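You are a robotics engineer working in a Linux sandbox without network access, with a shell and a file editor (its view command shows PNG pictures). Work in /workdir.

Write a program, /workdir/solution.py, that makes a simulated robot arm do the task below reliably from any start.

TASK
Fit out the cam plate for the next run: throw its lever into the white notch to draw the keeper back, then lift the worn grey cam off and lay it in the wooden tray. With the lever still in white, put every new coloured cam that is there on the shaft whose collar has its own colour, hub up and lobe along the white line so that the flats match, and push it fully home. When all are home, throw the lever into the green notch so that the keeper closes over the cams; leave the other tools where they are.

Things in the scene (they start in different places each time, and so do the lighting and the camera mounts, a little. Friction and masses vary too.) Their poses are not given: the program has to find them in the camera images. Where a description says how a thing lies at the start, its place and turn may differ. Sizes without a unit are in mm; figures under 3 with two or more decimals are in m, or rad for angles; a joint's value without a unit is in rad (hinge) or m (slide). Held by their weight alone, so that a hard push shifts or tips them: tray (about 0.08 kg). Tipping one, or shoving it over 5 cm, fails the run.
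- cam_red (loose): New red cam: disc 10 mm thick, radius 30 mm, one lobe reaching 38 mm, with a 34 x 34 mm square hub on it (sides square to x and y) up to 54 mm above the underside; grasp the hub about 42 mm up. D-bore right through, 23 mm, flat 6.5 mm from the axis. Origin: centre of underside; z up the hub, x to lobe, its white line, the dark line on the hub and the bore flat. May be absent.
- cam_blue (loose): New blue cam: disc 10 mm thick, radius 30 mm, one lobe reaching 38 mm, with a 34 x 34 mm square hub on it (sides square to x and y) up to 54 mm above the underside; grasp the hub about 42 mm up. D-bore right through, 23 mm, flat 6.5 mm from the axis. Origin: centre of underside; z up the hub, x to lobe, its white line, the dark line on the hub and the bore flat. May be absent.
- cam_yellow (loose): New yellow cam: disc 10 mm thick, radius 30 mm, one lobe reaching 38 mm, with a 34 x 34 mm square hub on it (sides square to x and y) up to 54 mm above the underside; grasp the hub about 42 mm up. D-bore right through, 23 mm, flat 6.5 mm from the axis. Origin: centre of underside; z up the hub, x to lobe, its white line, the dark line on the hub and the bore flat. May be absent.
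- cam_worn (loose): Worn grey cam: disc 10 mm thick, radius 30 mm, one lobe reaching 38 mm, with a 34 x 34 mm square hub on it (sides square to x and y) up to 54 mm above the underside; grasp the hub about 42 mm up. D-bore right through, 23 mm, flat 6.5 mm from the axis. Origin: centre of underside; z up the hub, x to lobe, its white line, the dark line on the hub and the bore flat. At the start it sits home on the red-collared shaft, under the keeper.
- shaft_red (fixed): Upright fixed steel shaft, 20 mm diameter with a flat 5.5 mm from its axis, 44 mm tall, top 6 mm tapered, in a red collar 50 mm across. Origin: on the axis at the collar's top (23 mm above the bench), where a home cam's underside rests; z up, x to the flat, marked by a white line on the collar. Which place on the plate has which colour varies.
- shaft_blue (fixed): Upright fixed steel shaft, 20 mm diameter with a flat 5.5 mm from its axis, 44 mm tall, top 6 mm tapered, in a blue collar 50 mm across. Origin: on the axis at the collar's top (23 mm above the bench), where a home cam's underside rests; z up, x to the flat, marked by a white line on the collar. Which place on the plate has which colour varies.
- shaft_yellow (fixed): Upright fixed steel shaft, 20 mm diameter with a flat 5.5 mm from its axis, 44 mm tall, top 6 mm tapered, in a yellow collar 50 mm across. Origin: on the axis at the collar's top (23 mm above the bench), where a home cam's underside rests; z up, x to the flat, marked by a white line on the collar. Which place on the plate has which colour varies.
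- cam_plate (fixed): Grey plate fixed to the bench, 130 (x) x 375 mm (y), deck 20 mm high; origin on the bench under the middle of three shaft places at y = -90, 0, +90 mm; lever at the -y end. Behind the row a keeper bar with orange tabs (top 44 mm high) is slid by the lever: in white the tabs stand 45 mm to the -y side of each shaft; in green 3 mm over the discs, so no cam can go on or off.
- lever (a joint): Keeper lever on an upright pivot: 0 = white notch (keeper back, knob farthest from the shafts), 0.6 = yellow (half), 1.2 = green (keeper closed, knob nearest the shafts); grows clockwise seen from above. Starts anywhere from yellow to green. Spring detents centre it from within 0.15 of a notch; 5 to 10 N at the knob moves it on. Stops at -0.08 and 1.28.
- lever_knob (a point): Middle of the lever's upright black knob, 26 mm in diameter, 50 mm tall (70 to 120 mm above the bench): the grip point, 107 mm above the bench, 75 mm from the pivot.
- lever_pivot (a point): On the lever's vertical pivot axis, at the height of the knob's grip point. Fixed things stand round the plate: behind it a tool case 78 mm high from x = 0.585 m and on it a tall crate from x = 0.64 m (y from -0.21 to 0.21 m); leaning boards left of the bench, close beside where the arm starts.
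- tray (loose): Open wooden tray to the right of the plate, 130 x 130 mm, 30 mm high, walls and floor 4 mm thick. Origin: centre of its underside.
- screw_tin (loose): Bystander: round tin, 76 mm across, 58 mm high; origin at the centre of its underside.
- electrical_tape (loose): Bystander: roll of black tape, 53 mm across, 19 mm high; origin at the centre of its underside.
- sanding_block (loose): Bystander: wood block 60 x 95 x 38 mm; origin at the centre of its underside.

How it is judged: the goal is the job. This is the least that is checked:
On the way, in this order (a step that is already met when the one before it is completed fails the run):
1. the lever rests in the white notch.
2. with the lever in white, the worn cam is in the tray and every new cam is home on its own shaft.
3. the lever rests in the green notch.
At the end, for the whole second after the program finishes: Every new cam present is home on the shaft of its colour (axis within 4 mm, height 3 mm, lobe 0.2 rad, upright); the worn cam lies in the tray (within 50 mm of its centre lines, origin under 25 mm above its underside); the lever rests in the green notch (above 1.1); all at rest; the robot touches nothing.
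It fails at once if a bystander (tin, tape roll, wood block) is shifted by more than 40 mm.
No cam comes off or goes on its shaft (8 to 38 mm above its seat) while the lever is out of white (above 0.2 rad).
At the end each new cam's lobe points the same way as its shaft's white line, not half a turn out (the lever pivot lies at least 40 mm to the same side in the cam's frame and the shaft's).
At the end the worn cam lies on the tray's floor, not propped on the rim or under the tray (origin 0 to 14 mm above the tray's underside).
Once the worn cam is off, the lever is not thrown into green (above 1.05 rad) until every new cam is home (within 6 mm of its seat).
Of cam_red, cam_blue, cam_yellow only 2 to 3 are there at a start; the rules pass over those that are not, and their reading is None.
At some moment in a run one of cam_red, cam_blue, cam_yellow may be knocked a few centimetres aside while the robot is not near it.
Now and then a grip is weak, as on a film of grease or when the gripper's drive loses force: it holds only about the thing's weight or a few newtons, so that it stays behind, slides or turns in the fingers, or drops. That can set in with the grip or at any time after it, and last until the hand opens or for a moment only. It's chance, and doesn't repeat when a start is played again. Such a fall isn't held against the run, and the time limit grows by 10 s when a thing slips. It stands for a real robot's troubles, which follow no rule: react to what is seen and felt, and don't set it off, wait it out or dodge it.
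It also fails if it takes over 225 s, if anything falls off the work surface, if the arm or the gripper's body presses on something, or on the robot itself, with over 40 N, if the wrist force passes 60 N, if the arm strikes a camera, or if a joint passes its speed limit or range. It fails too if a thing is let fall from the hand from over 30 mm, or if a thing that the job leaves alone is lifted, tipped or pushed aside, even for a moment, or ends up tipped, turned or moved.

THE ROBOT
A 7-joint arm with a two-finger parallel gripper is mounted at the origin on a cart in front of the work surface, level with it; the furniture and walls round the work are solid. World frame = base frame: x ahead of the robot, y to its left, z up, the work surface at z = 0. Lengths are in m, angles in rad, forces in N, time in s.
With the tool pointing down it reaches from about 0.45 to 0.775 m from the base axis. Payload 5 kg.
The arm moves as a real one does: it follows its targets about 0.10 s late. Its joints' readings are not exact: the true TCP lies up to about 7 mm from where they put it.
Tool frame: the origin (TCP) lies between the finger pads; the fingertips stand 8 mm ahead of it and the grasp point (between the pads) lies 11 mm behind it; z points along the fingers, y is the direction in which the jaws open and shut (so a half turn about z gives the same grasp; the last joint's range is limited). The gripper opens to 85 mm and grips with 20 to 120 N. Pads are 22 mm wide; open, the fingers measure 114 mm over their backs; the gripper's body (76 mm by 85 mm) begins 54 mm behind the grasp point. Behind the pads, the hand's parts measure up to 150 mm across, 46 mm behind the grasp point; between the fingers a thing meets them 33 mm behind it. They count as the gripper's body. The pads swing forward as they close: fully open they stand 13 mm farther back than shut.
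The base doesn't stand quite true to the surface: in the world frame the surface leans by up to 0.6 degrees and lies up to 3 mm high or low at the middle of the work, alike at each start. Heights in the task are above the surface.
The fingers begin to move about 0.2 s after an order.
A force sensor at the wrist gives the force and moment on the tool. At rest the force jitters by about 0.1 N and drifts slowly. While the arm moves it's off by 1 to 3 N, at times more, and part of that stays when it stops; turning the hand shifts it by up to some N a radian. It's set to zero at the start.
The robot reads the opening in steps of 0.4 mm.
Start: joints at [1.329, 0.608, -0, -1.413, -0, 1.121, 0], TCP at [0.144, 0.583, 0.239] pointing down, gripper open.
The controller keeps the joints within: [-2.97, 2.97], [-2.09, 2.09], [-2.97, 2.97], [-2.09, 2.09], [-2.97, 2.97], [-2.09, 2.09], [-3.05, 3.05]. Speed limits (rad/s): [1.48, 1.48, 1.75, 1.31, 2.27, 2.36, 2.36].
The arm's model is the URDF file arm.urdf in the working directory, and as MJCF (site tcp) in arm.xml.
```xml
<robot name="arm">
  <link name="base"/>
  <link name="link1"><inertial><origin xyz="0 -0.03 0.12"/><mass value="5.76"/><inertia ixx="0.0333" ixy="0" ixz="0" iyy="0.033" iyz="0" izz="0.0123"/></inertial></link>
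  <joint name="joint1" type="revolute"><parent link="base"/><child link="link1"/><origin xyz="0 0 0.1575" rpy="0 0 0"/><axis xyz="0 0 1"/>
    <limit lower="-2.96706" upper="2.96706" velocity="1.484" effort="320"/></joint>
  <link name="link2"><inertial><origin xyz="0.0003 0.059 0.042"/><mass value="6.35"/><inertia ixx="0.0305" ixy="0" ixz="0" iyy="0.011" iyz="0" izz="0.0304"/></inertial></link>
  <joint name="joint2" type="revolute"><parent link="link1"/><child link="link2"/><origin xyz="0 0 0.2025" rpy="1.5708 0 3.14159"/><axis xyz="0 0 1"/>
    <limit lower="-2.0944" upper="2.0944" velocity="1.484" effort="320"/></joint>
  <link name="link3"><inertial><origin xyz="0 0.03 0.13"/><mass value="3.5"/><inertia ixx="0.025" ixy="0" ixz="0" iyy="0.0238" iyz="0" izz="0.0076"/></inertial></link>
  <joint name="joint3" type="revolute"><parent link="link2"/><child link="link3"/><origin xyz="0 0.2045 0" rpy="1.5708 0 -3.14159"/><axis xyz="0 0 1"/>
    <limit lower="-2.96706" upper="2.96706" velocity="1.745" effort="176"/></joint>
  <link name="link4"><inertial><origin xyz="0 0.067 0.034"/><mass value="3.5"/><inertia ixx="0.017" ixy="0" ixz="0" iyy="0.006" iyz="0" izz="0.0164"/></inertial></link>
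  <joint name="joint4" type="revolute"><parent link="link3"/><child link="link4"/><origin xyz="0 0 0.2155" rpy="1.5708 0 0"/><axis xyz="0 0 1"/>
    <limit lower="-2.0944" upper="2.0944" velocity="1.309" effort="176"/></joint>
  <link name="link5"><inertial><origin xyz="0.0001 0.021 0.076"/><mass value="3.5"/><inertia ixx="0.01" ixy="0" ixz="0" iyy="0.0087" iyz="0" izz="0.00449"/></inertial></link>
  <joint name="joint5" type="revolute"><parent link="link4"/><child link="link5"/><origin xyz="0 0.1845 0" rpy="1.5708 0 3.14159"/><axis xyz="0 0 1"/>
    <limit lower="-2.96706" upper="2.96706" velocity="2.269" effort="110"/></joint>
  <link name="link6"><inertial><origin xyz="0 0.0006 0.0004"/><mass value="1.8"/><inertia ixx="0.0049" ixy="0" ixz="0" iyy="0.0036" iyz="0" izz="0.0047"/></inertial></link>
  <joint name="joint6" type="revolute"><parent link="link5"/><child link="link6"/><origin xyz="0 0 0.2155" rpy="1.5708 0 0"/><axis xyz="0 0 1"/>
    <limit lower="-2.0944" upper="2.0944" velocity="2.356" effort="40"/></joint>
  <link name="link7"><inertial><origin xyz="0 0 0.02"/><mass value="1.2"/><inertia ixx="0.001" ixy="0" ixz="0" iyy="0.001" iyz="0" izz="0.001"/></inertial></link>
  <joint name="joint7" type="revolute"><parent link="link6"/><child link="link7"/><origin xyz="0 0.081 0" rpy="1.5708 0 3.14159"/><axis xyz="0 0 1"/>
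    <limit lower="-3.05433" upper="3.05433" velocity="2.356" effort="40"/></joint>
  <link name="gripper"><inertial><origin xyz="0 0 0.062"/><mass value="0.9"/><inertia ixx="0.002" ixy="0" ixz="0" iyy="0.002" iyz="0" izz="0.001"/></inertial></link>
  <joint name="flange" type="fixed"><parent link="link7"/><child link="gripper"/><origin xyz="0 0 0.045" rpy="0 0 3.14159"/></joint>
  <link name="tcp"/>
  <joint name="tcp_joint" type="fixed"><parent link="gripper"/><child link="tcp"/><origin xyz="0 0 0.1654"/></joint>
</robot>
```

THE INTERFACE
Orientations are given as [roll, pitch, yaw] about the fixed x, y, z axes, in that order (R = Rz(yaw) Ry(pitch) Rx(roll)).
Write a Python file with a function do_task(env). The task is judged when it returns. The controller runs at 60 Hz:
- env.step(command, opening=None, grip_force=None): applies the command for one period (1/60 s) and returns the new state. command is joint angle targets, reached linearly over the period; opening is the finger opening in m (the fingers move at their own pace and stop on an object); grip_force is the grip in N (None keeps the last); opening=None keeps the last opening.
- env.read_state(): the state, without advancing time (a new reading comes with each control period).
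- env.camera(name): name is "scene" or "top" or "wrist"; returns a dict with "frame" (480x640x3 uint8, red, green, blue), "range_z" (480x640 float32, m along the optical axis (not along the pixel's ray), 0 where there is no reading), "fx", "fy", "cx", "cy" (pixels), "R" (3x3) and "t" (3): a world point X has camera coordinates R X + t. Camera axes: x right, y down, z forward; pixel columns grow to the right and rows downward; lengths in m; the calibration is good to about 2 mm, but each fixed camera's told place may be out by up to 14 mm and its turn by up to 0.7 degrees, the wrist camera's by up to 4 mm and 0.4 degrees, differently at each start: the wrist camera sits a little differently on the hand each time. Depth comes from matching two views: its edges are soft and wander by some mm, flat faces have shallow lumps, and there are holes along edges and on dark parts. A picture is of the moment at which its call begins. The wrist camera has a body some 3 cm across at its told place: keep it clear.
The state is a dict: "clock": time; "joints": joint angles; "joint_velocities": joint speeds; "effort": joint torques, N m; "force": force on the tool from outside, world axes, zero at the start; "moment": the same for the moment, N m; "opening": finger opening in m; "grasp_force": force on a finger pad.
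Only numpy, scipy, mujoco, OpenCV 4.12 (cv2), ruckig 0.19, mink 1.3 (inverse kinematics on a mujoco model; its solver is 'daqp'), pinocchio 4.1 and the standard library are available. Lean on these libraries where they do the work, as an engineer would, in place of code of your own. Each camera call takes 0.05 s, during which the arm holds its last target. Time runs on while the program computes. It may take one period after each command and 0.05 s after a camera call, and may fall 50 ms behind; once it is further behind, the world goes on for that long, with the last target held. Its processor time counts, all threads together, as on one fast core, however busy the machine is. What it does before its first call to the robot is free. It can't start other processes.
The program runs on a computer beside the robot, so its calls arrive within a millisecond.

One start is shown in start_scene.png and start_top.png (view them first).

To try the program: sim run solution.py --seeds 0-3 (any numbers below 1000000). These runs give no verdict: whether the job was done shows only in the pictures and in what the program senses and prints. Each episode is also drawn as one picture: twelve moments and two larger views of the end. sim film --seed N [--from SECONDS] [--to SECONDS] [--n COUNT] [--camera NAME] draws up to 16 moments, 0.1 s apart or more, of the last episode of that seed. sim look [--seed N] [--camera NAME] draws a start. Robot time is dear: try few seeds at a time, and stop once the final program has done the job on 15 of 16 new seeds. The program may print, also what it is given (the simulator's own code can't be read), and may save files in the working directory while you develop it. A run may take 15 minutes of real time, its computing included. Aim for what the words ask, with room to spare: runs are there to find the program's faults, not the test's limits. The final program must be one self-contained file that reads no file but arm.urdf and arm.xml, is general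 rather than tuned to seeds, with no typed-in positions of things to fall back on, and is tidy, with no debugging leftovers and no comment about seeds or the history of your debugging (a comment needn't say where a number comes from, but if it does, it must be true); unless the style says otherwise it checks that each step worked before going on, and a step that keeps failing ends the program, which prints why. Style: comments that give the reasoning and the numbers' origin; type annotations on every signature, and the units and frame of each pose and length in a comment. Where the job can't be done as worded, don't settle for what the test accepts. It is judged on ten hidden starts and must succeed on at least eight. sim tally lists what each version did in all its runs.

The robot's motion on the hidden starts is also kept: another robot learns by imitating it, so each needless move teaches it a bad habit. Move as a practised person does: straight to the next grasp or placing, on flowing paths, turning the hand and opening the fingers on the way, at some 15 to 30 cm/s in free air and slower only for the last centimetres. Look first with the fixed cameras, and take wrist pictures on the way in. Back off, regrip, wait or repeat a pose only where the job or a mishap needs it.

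```bash
cd /workdir; ls -la; cat arm.xml; sim --help; nproc; python -V
```

View /workdir/start_scene.png

View /workdir/start_top.png

```text
total 836
drwxr-xr-x  3 agent agent   4096 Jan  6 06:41 .
drwxr-xr-x 23 root  root    4096 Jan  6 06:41 ..
-rw-r--r--  1 agent agent   3293 Jan  1  1970 arm.urdf
-rw-r--r--  1 agent agent   2247 Jan  1  1970 arm.xml
drwxr-xr-x  2 agent agent   4096 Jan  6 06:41 pics
-rw-r--r--  1 agent agent 430232 Jan  1  1970 start_scene.png
-rw-r--r--  1 agent agent 399235 Jan  1  1970 start_top.png
<mujoco model="arm">
  <compiler angle="radian" eulerseq="XYZ"/>
  <worldbody>
    <body name="link1" pos="0 0 0.1575" euler="0 0 0">
      <joint name="joint1" axis="0 0 1" range="-2.96706 2.96706" armature="6.59"/>
      <inertial pos="0 -0.03 0.12" mass="5.76" fullinertia="0.0333 0.033 0.0123 0 0 0"/>
      <body name="link2" pos="0 0 0.2025" euler="1.5708 0 3.14159">
        <joint name="joint2" axis="0 0 1" range="-2.0944 2.0944" armature="6.58"/>
        <inertial pos="0.0003 0.059 0.042" mass="6.35" fullinertia="0.0305 0.011 0.0304 0 0 0"/>
        <body name="link3" pos="0 0.2045 0" euler="1.5708 0 -3.14159">
          <joint name="joint3" axis="0 0 1" range="-2.96706 2.96706" armature="3.12"/>
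          <inertial pos="0 0.03 0.13" mass="3.5" fullinertia="0.025 0.0238 0.0076 0 0 0"/>
          <body name="link4" pos="0 0 0.2155" euler="1.5708 0 0">
            <joint name="joint4" axis="0 0 1" range="-2.0944 2.0944" armature="3.12"/>
            <inertial pos="0 0.067 0.034" mass="3.5" fullinertia="0.017 0.006 0.0164 0 0 0"/>
            <body name="link5" pos="0 0.1845 0" euler="1.5708 0 3.14159">
              <joint name="joint5" axis="0 0 1" range="-2.96706 2.96706" armature="1.76"/>
              <inertial pos="0.0001 0.021 0.076" mass="3.5" fullinertia="0.01 0.0087 0.00449 0 0 0"/>
              <body name="link6" pos="0 0 0.2155" euler="1.5708 0 0">
                <joint name="joint6" axis="0 0 1" range="-2.0944 2.0944" armature="0.512"/>
                <inertial pos="0 0.0006 0.0004" mass="1.8" fullinertia="0.0049 0.0036 0.0047 0 0 0"/>
                <body name="link7" pos="0 0.081 0" euler="1.5708 0 3.14159">
                  <joint name="joint7" axis="0 0 1" range="-3.05433 3.05433" armature="0.504"/>
                  <inertial pos="0 0 0.02" mass="1.2" fullinertia="0.001 0.001 0.001 0 0 0"/>
                  <body name="gripper" pos="0 0 0.045" euler="0 0 3.14159">
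                    <inertial pos="0 0 0.062" mass="0.9" diaginertia="0.002 0.002 0.001"/>
                    <site name="tcp" pos="0 0 0.1654"/>
                  </body>
                </body>
              </body>
            </body>
          </body>
        </body>
      </body>
    </body>
  </worldbody>
</mujoco>usage: sim [-h] {run,look,film,tally} ...

positional arguments:
  {run,look,film,tally}

options:
  -h, --help            show this help message and exit
4
Python 3.13.15
```

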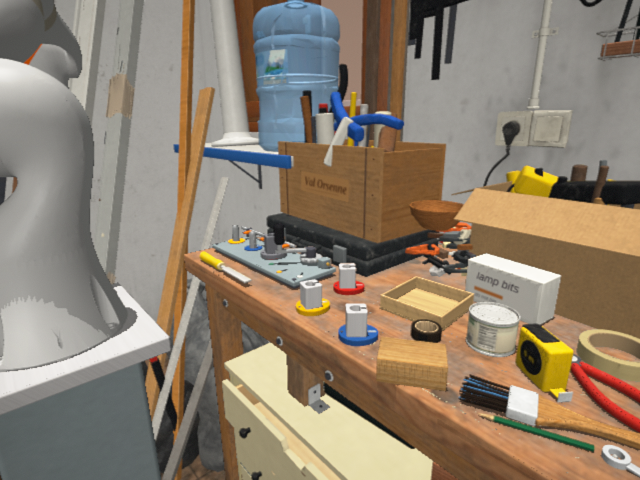

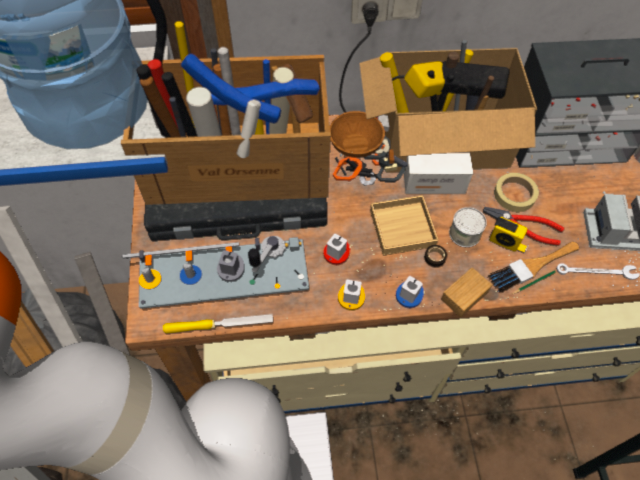

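```bash
cd /workdir; for c in run look film tally; do sim $c --help; done; ls pics; cat arm.urdf | head -5; python -c "import matplotlib; print(matplotlib.__version__)"; pip list 2>/dev/null
```

```text
usage: sim run [-h] [--seeds SEEDS] [--film] program

positional arguments:
  program

options:
  -h, --help     show this help message and exit
  --seeds SEEDS
  --film
usage: sim look [-h] [--seed SEED] [--camera CAMERA]

options:
  -h, --help       show this help message and exit
  --seed SEED
  --camera CAMERA
usage: sim film [-h] [--seed SEED] [--from START] [--to STOP] [--n N]
                [--camera CAMERA]

options:
  -h, --help       show this help message and exit
  --seed SEED
  --from START
  --to STOP
  --n N
  --camera CAMERA
usage: sim tally [-h] [program]

positional arguments:
  program

options:
  -h, --help  show this help message and exit
<robot name="arm">
  <link name="base"/>
  <link name="link1"><inertial><origin xyz="0 -0.03 0.12"/><mass value="5.76"/><inertia ixx="0.0333" ixy="0" ixz="0" iyy="0.033" iyz="0" izz="0.0123"/></inertial></link>
  <joint name="joint1" type="revolute"><parent link="base"/><child link="link1"/><origin xyz="0 0 0.1575" rpy="0 0 0"/><axis xyz="0 0 1"/>
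    <limit lower="-2.96706" upper="2.96706" velocity="1.484" effort="320"/></joint>
Traceback (most recent call last):
  File "<string>", line 1, in <module>
    import matplotlib; print(matplotlib.__version__)
    ^^^^^^^^^^^^^^^^^
ModuleNotFoundError: No module named 'matplotlib'
```

```bash
cd /workdir; mkdir -p dev data; cat > dev/grab.py <<'E'
import pickle, time, os, numpy as np
def do_task(env):
    s=env.read_state(); print(s)
    d={n:env.camera(n) for n in ("scene","top","wrist")}
    d['state']=s
    for n in ("scene","top","wrist"):
        print(n,{k:v for k,v in d[n].items() if k not in('frame','range_z')}, -d[n]['R'].T@d[n]['t'])
    k=len([f for f in os.listdir('/workdir/data') if f.startswith('start')])
    pickle.dump(d,open(f'/workdir/data/start_{int(time.time()*1000)%10**8}.pkl','wb'))
E
sim run dev/grab.py --seeds 0-0; ls data pics
```

```text
seed 0: ran (1.45 s)
  peaks (forces smoothed over 0.04 s; joint_speed as a share of its limit): {'wrist_N': 0.03, 'joint_speed': 0.0}
  printed:
    {'clock': 0.0, 'joints': array([ 1.32897811e+00,  6.07787910e-01,  4.20392956e-05, -1.41319126e+00,
           -5.31087974e-08,  1.12054275e+00,  4.13444687e-05]), 'joint_velocities': array([-1.79244257e-03, -5.67940353e-04, -1.55929487e-03,  9.31441525e-05,
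            8.57905676e-04,  2.75583121e-03,  3.18317537e-04]), 'effort': array([-6.47305558e-02, -5.81550527e+01, -5.42838408e-01,  2.38981973e+01,
           -6.33712962e-01,  1.16794549e-02,  3.94067909e-03]), 'force': array([0., 0., 0.]), 'moment': array([-0.00163569, -0.00105802, -0.00246033]), 'grasp_force': 0.0, 'opening': 0.085428}
    scene {'fx': 389.5942483647813, 'fy': 389.5942483647813, 'cx': 321.81428092149696, 'cy': 239.70857244583968, 'R': array([[ 0.76109842, -0.64772788, -0.03431892],
           [-0.22591816, -0.21512068, -0.95009688],
           [ 0.60802153,  0.7308705 , -0.3100615 ]]), 't': array([-0.48540848,  0.16203333,  0.70327261])} [-0.02155499 -0.79355709  0.35534643]
    top {'fx': 615.4053447364876, 'fy': 615.4053447364876, 'cx': 317.15585077277666, 'cy': 241.27356755493994, 'R': array([[-0.13424034, -0.99089706,  0.01012663],
           [-0.84853395,  0.10966367, -0.5176524 ],
           [ 0.51182972, -0.07808262, -0.85553109]]), 't': array([-0.08243479,  0.50096724,  1.11798512])} [-0.15819637 -0.04932709  1.21663271]
    wrist {'fx': 391.199776713717, 'fy': 391.199776713717, 'cx': 324.9613325374043, 'cy': 237.14247986483772, 'R': array([[ 9.71177311e-01, -2.38357976e-01, -3.26799504e-04],
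           [-2.25985265e-01, -9.21199597e-01,  3.16736424e-01],
           [-7.57977005e-02, -3.07533376e-01, -9.48513538e-01]]), 't': array([-0.00946712,  0.52812248,  0.56979852])} [0.17173157 0.65948172 0.37318289]
1 run
data:
start_17745395.pkl

pics:
```

```bash
cd /workdir; sim run dev/grab.py --seeds 1-7 | grep -E "seed|\]$" | cut -c1-200 | grep seed; i=0; for f in $(ls -tr data/start_*); do mv $f data/s$i.pkl; i=$((i+1)); done; ls -la data; ls /workdir /workdir/pics
cat > dev/v.py <<'E'
import pickle,cv2,numpy as np
ims=[]
for i in range(8):
    d=pickle.load(open(f'data/s{i}.pkl','rb'))
    ims.append(cv2.resize(d['top']['frame'][170:350,100:520,::-1],None,fx=2,fy=2,interpolation=cv2.INTER_CUBIC))
cv2.imwrite('pics/a.png',np.vstack([np.hstack(ims[i:i+2]) for i in range(0,8,2)]))
d=pickle.load(open(f'data/s0.pkl','rb'))
cv2.imwrite('pics/b.png',np.vstack([np.hstack([d[n]['frame'][...,::-1],cv2.applyColorMap(np.uint8(np.clip(d[n]['range_z']/2,0,1)*255),cv2.COLORMAP_TURBO)]) for n in('scene','top','wrist')]))
E
python dev/v.py
```

View /workdir/pics/a.png

View /workdir/pics/b.png

```text
seed 1: ran (1.45 s)
seed 2: ran (1.45 s)
seed 3: ran (1.45 s)
seed 4: ran (1.45 s)
seed 5: ran (1.45 s)
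seed 6: ran (1.45 s)
seed 7: ran (1.45 s)
total 50440
drwxr-xr-x 2 agent agent    4096 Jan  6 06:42 .
drwxr-xr-x 5 agent agent    4096 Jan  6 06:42 ..
-rw-r--r-- 1 agent agent 6452859 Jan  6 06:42 s0.pkl
-rw-r--r-- 1 agent agent 6452859 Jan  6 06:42 s1.pkl
-rw-r--r-- 1 agent agent 6452859 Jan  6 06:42 s2.pkl
-rw-r--r-- 1 agent agent 6452859 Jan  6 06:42 s3.pkl
-rw-r--r-- 1 agent agent 6452859 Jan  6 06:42 s4.pkl
-rw-r--r-- 1 agent agent 6452859 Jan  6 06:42 s5.pkl
-rw-r--r-- 1 agent agent 6452859 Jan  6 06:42 s6.pkl
-rw-r--r-- 1 agent agent 6452859 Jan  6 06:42 s7.pkl
/workdir:
arm.urdf
arm.xml
data
dev
pics
start_scene.png
start_top.png

/workdir/pics:
```

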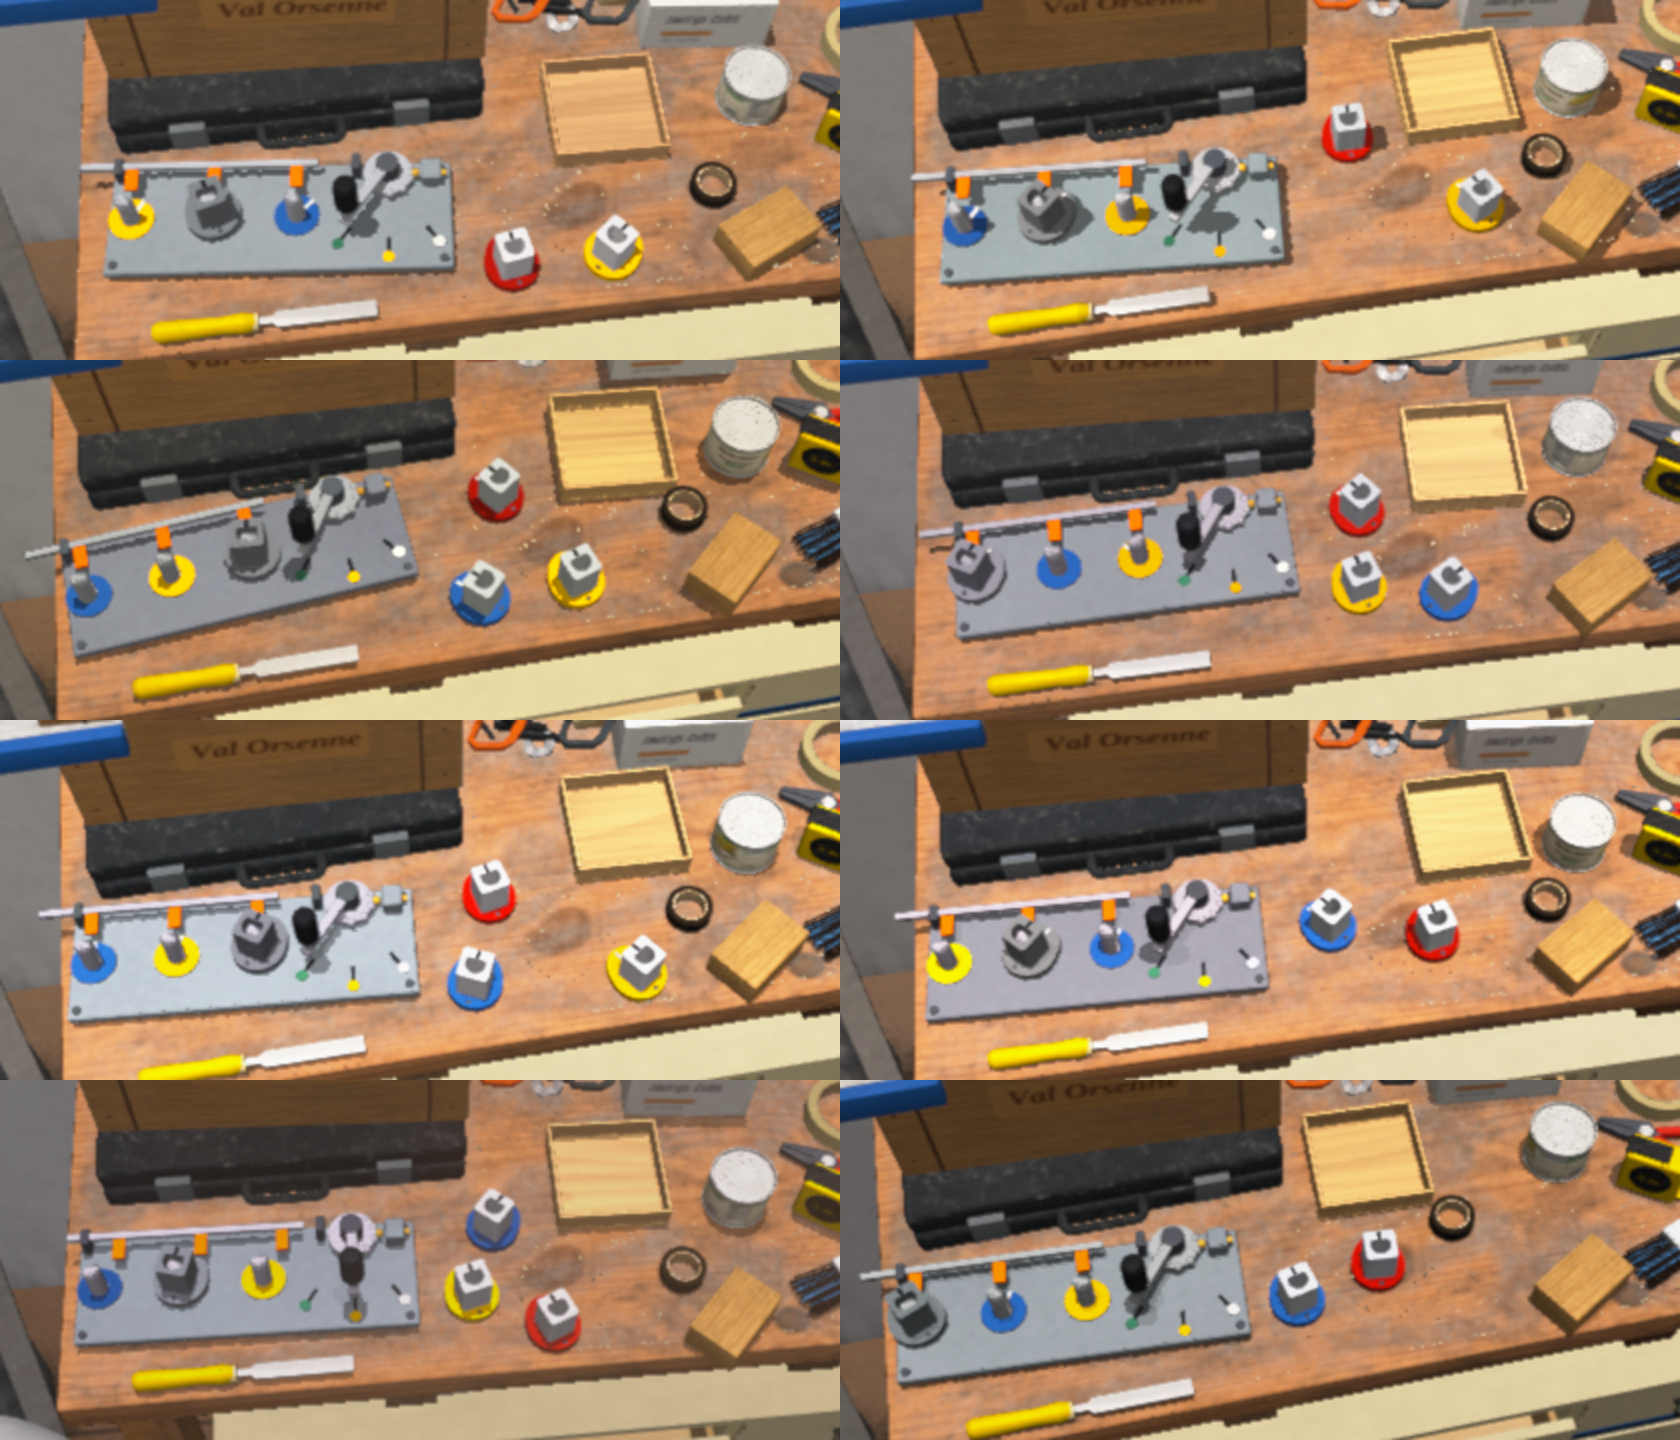

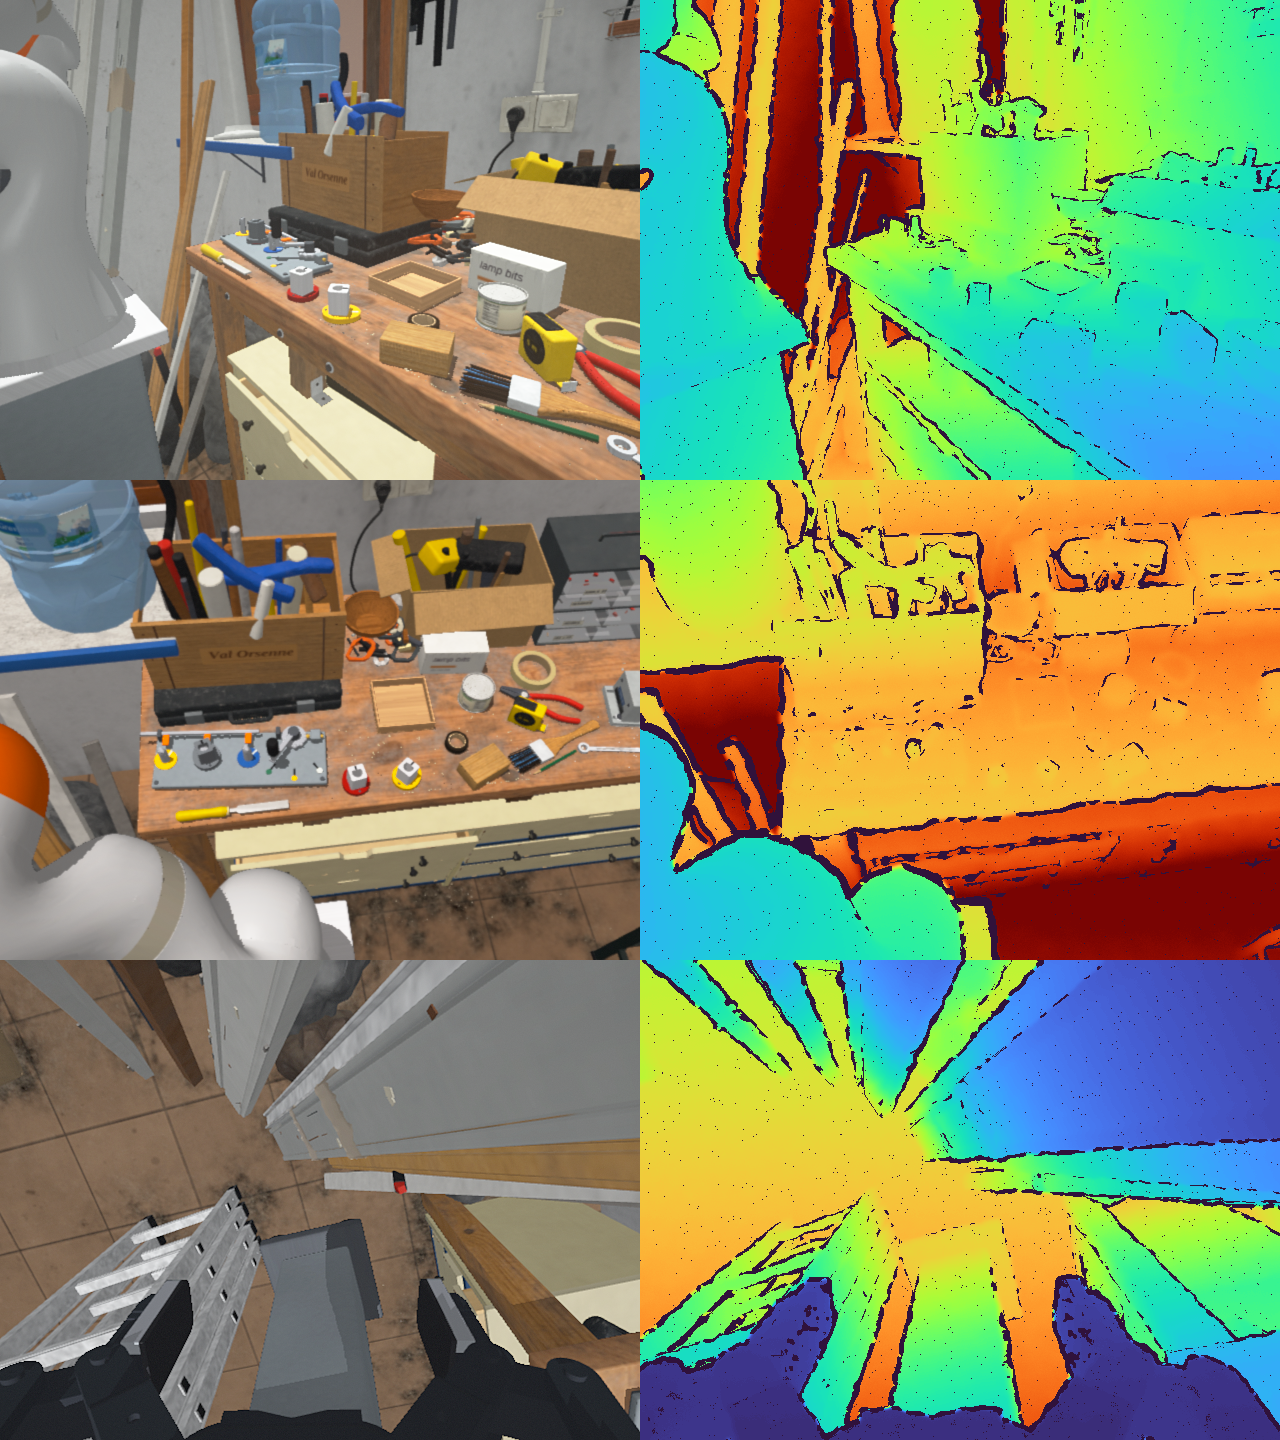

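```bash
cd /workdir; cat > dev/u.py <<'E'
import pickle,cv2,numpy as np
def load(p): return pickle.load(open(p,'rb'))
def cloud(c):
    v,u=np.mgrid[:480,:640]; z=c['range_z']
    P=np.stack([(u-c['cx'])/c['fx']*z,(v-c['cy'])/c['fy']*z,z],-1)
    return (P-c['t'])@c['R'], z>0
def ortho(c,z,x0,x1,y0,y1,res):
    xs=np.arange(x1,x0,-res); ys=np.arange(y1,y0,-res)
    X,Y=np.meshgrid(xs,ys,indexing='ij')
    P=np.stack([X,Y,np.full_like(X,z)],-1)@c['R'].T+c['t']
    u=(P[...,0]/P[...,2]*c['fx']+c['cx']).astype('f4'); v=(P[...,1]/P[...,2]*c['fy']+c['cy']).astype('f4')
    return cv2.remap(c['frame'],u,v,cv2.INTER_CUBIC)[...,::-1].copy()
def grid(im,x1,y1,res,step=.1):
    for x in np.arange(-1,1.5,step):
        r=int(round((x1-x)/res)); cv2.line(im,(0,r),(im.shape[1],r),(255,255,255),1); cv2.putText(im,f'{x:.2f}',(0,r-2),0,.4,(255,255,255))
    for y in np.arange(-1,1.5,step):
        r=int(round((y1-y)/res)); cv2.line(im,(r,0),(r,im.shape[0]),(255,255,255),1); cv2.putText(im,f'{y:.2f}',(r+2,12),0,.4,(255,255,255))
    return im
E
cat > dev/v.py <<'E'
from u import *
res=.002
H=np.full((600,850),-1.)
for i in range(8):
  d=load(f'data/s{i}.pkl')
  for n in('scene','top','wrist'):
    P,ok=cloud(d[n]);P=P[ok]; P=P[P[:,2]<.8]
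    r=((1.0-P[:,0])/res).astype(int);c=((1.0-P[:,1])/res).astype(int)
    k=(r>=0)&(r<600)&(c>=0)&(c<850)
    if i==0 or n=='wrist': np.maximum.at(H,(r[k],c[k]),P[k,2])
im=cv2.applyColorMap(np.uint8(np.clip((H+.05)/.85,0,1)*255),cv2.COLORMAP_TURBO); im[H<-.05]=0
cv2.imwrite('pics/a.png',grid(cv2.resize(im,None,fx=2,fy=2,interpolation=0),1,1,.001))
d=load('data/s0.pkl')
P,ok=cloud(d['top'])
a=grid(ortho(d['top'],.02,.3,.75,-.6,.3,.0007),.75,.3,.0007)
c=dict(d['top']);c['frame']=cv2.applyColorMap(np.uint8(np.clip((P[...,2]+.02)/.12,0,1)*255),cv2.COLORMAP_TURBO)[...,::-1]*ok[...,None].astype('u1')
b=ortho(c,.02,.3,.75,-.6,.3,.0007)
cv2.imwrite('pics/b.png',np.vstack([a,b]))
import mujoco
m=mujoco.MjModel.from_xml_path('arm.xml');D=mujoco.MjData(m)
for i in range(8):
  d=load(f'data/s{i}.pkl');D.qpos[:]=d['state']['joints'];mujoco.mj_forward(m,D)
  R=D.site_xmat[0].reshape(3,3);p=D.site_xpos[0];w=d['wrist']
  print(R.T@(-w['R'].T@w['t']-p), (R.T@w['R'].T).round(3).tolist(), w['fx'],w['cx'],w['cy'])
print(R,p)
E
python dev/v.py
```

View /workdir/pics/a.png

View /workdir/pics/b.png

```text
[ 0.08141835  0.0088291  -0.13384788] [[0.001, -0.948, -0.317], [1.0, 0.001, 0.0], [0.0, -0.317, 0.948]] 391.199776713717 324.9613325374043 237.14247986483772
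[ 0.08142982  0.00885353 -0.13387631] [[0.001, -0.949, -0.317], [1.0, 0.001, 0.0], [0.0, -0.317, 0.949]] 391.199776713717 324.9613325374043 237.14247986483772
[ 0.08143786  0.00882895 -0.13388328] [[0.001, -0.949, -0.317], [1.0, 0.001, 0.0], [0.0, -0.317, 0.949]] 391.199776713717 324.9613325374043 237.14247986483772
[ 0.08142855  0.00883285 -0.13387001] [[0.001, -0.949, -0.317], [1.0, 0.001, 0.0], [0.0, -0.317, 0.949]] 391.199776713717 324.9613325374043 237.14247986483772
[ 0.08142183  0.008842   -0.1338643 ] [[0.001, -0.949, -0.317], [1.0, 0.001, 0.0], [0.0, -0.317, 0.949]] 391.199776713717 324.9613325374043 237.14247986483772
[ 0.08143327  0.00884007 -0.13387001] [[0.001, -0.949, -0.317], [1.0, 0.001, 0.0], [0.0, -0.317, 0.949]] 391.199776713717 324.9613325374043 237.14247986483772
[ 0.08143809  0.00880602 -0.13385861] [[0.001, -0.949, -0.317], [1.0, 0.001, 0.0], [0.0, -0.317, 0.949]] 391.199776713717 324.9613325374043 237.14247986483772
[ 0.08144413  0.00881239 -0.13389608] [[0.001, -0.949, -0.317], [1.0, 0.001, 0.0], [0.0, -0.317, 0.949]] 391.199776713717 324.9613325374043 237.14247986483772
[[ 2.39457573e-01  9.70906829e-01 -2.45243665e-05]
 [ 9.70906828e-01 -2.39457574e-01 -3.93958443e-05]
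 [-4.41222396e-05 -1.43772416e-05 -9.99999999e-01]] [0.14366631 0.58251591 0.23929365]
```

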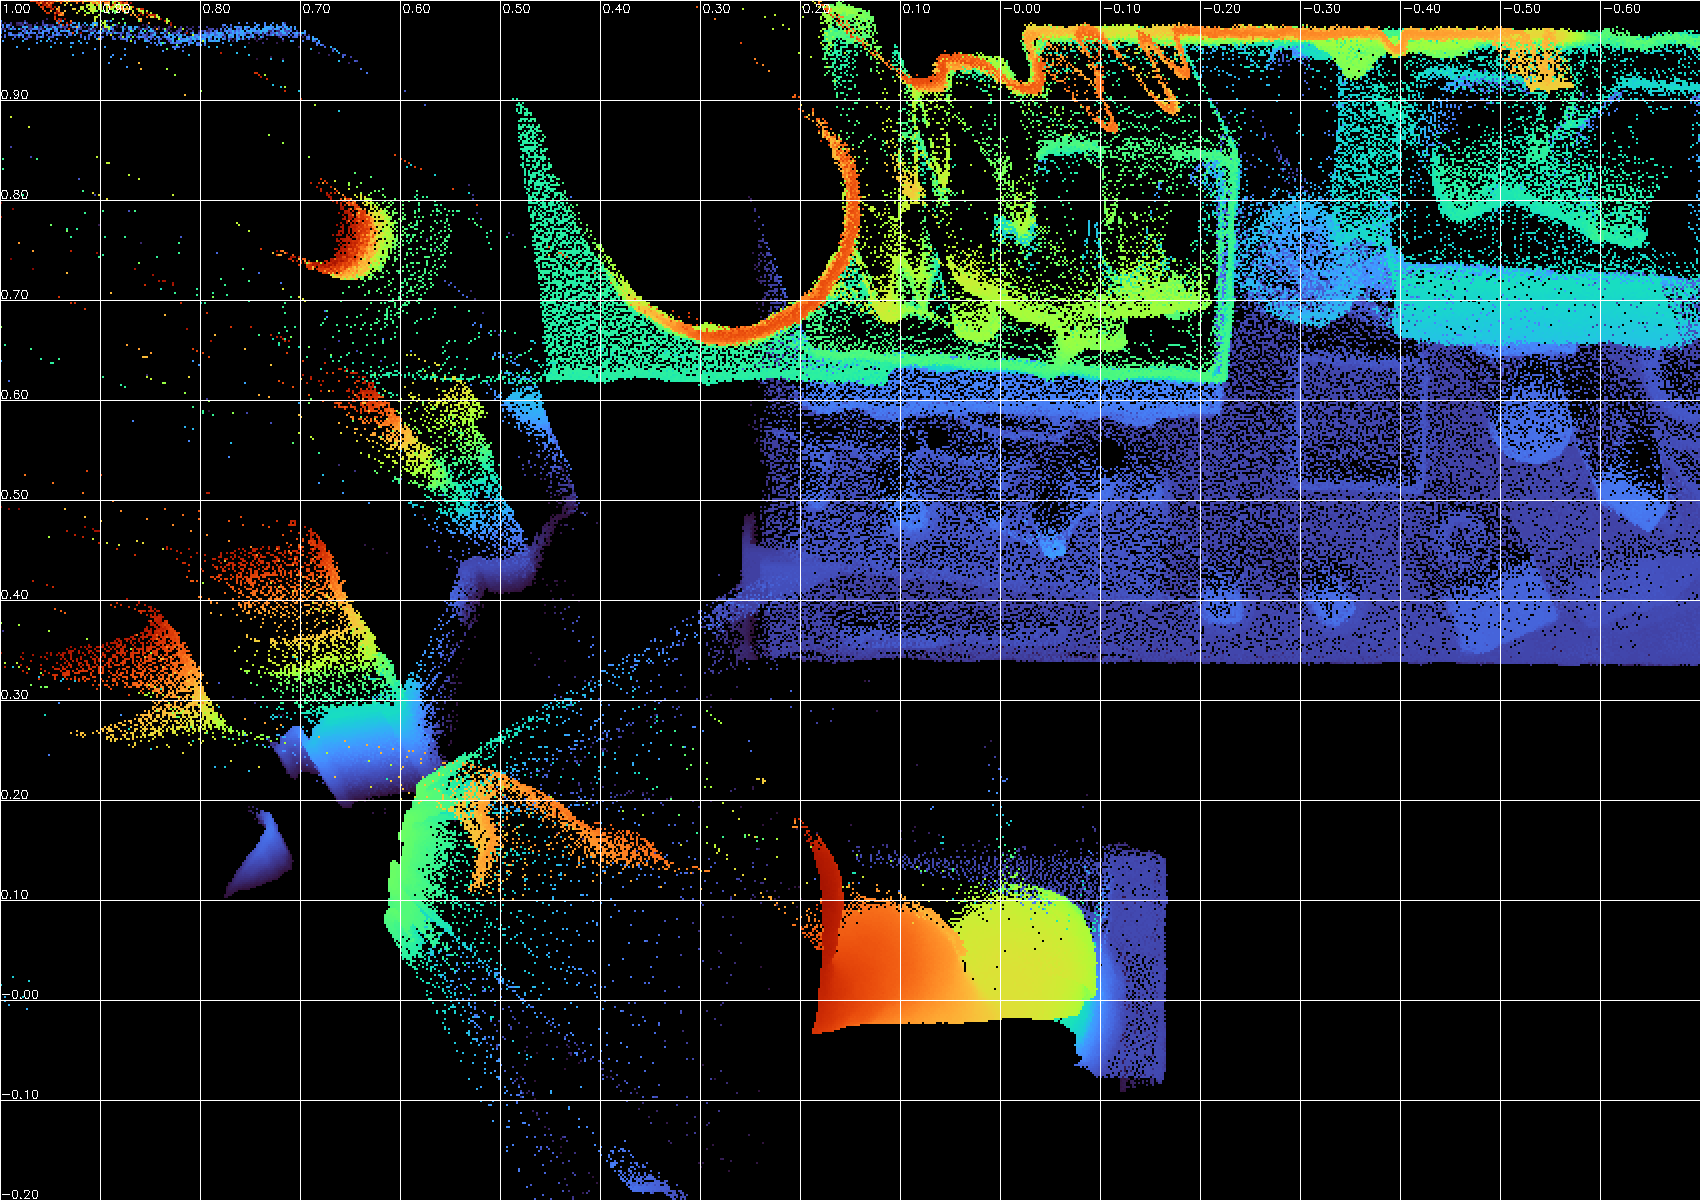

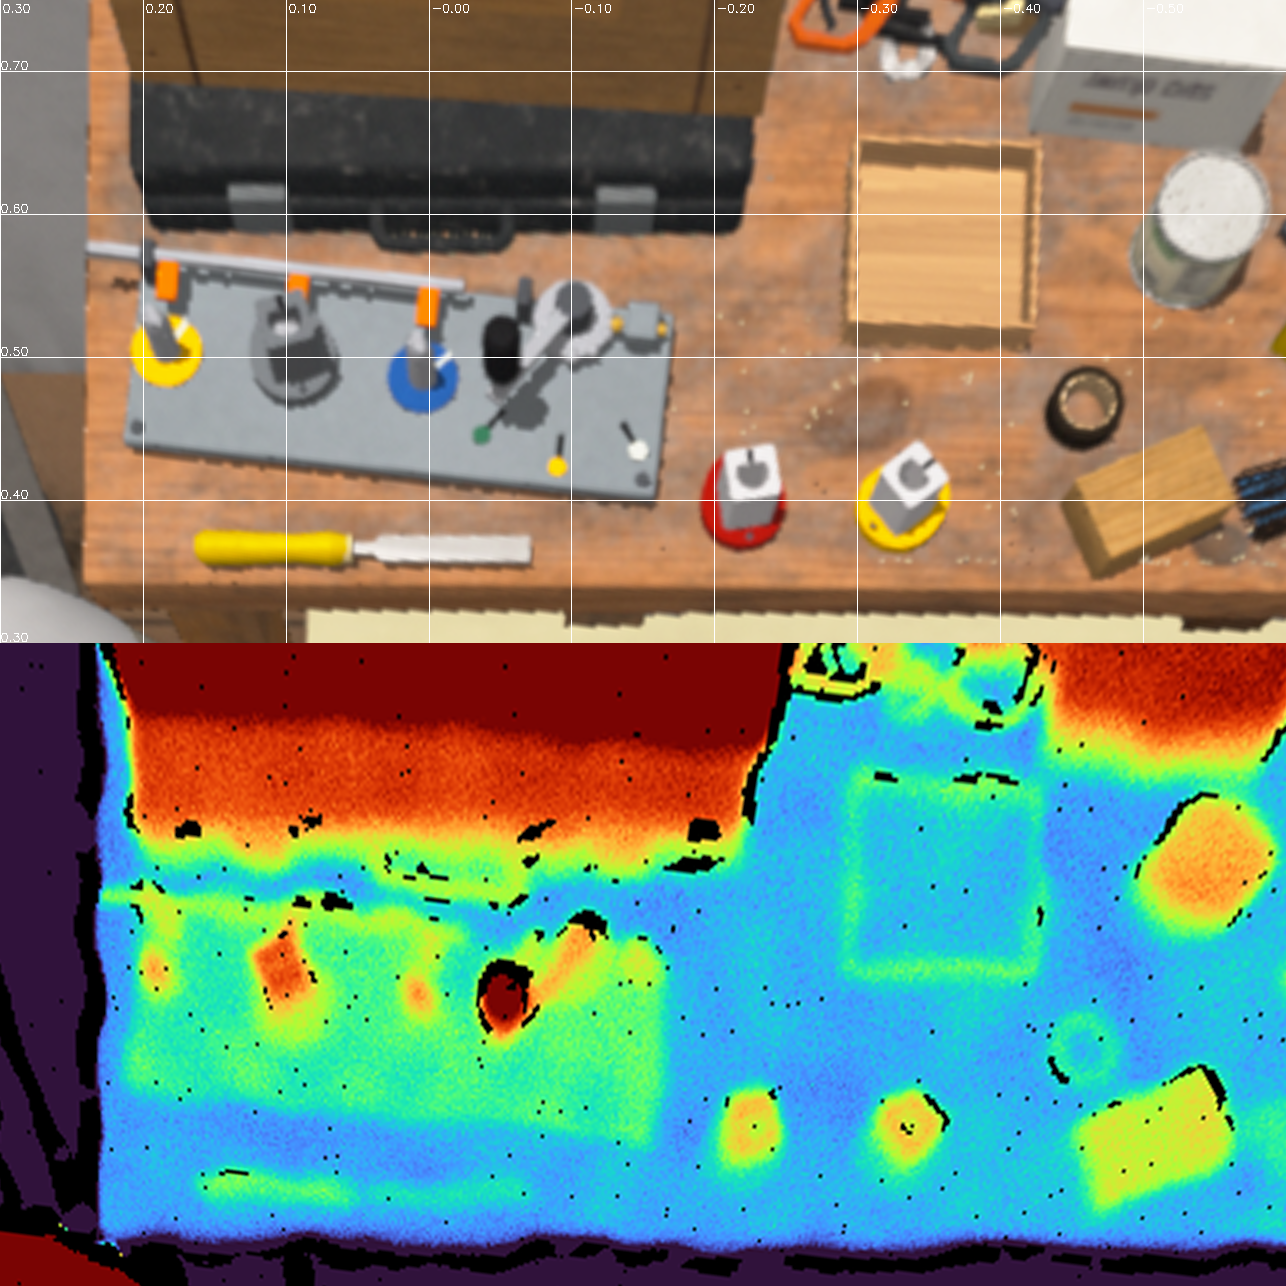

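```bash
cd /workdir; cat > dev/scout.py <<'E'
import pickle, time, numpy as np, mujoco, mink
DT=1/60
class Arm:
    def __init__(s,env):
        s.env=env; s.m=mujoco.MjModel.from_xml_path('arm.xml'); s.c=mink.Configuration(s.m)
        s.t=mink.FrameTask('tcp','site',1.,1.); s.p=mink.PostureTask(s.m,cost=[0,0,.03,0,0,0,0]); s.p.set_target(np.zeros(7))
        s.st=env.read_state(); s.c.update(s.st['joints'])
        T=s.c.get_transform_frame_to_world('tcp','site').as_matrix(); s.x=np.r_[T[:3,3],np.arctan2(T[1,0],T[0,0])]
        s.log=[]; s.pics=[]
    def send(s,x,op=None):
        c,n=np.cos(x[3]),np.sin(x[3]); T=np.eye(4);T[:3,:3]=[[c,n,0],[n,-c,0],[0,0,-1]];T[:3,3]=x[:3]
        s.t.set_target(mink.SE3.from_matrix(T))
        for _ in range(2): s.c.integrate_inplace(mink.solve_ik(s.c,[s.t,s.p],DT,'daqp',1e-8),DT)
        s.st=s.env.step(s.c.q,op); s.log.append((x.copy(),s.c.q.copy(),s.st)); s.x=x
    def go(s,x,T,op=None,via=None,shots=()):
        a=s.x.copy(); x=np.array(x,float); n=int(T*60)
        for i in range(1,n+1):
            u=i/n;u=u**3*(10-15*u+6*u*u)
            s.send(a+(x-a)*u if via is None else a*(1-u)**2+2*u*(1-u)*np.array(via)+u*u*x,op)
            if i in [int(k*n) for k in shots]: s.pic()
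    def pic(s,n='wrist'):
        st=s.env.read_state(); c=s.env.camera(n); c['state']=st; s.pics.append(c)
def do_task(env):
    a=Arm(env); a.pic('top'); a.pic()
    a.go([.46,.06,.22,0],3,via=[.30,.33,.24,.6],shots=(.7,.8)); a.go(a.x,.3); a.pic()
    a.go([.46,-.05,.17,0],1,op=.055);a.go(a.x,.3); a.pic()
    a.go([.49,.09,.13,0],1.2,op=.034);a.go(a.x,.3); a.pic()
    a.go([.49,.09,.16,1.57],1.5,op=0);a.go(a.x,.3); a.pic()
    a.go([.45,-.28,.2,0],2,op=.06,shots=(.5,));a.go(a.x,.3); a.pic();a.pic('top');a.pic('scene')
    a.go([.43,-.28,.11,0],1);a.go(a.x,.3); a.pic()
    a.go([.55,-.34,.15,0],1);a.go(a.x,.3); a.pic()
    pickle.dump((a.log,a.pics),open(f'data/scout_{int(time.time())}.pkl','wb'))
E
sim run dev/scout.py --seeds 2-2; mv data/scout_1* data/scout2.pkl
cat > dev/v.py <<'E'
from u import *
log,p=load('data/scout2.pkl')
ims=[c['frame'][...,::-1] for c in p[1:]]
print(len(ims))
cv2.imwrite('pics/a.png',np.vstack([np.hstack(ims[i:i+3]) for i in range(0,12,3)]))
E
python dev/v.py; ls pics
```

View /workdir/pics/a.png

```text
seed 2: ran (14.8 s)
  peaks (forces smoothed over 0.04 s; joint_speed as a share of its limit): {'wrist_N': 5.07, 'joint_speed': 0.82}
seed 2 drawn, picture: /workdir/pics/film_9_2.png
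1 run
13
a.png
b.png
film_9_2.png
```

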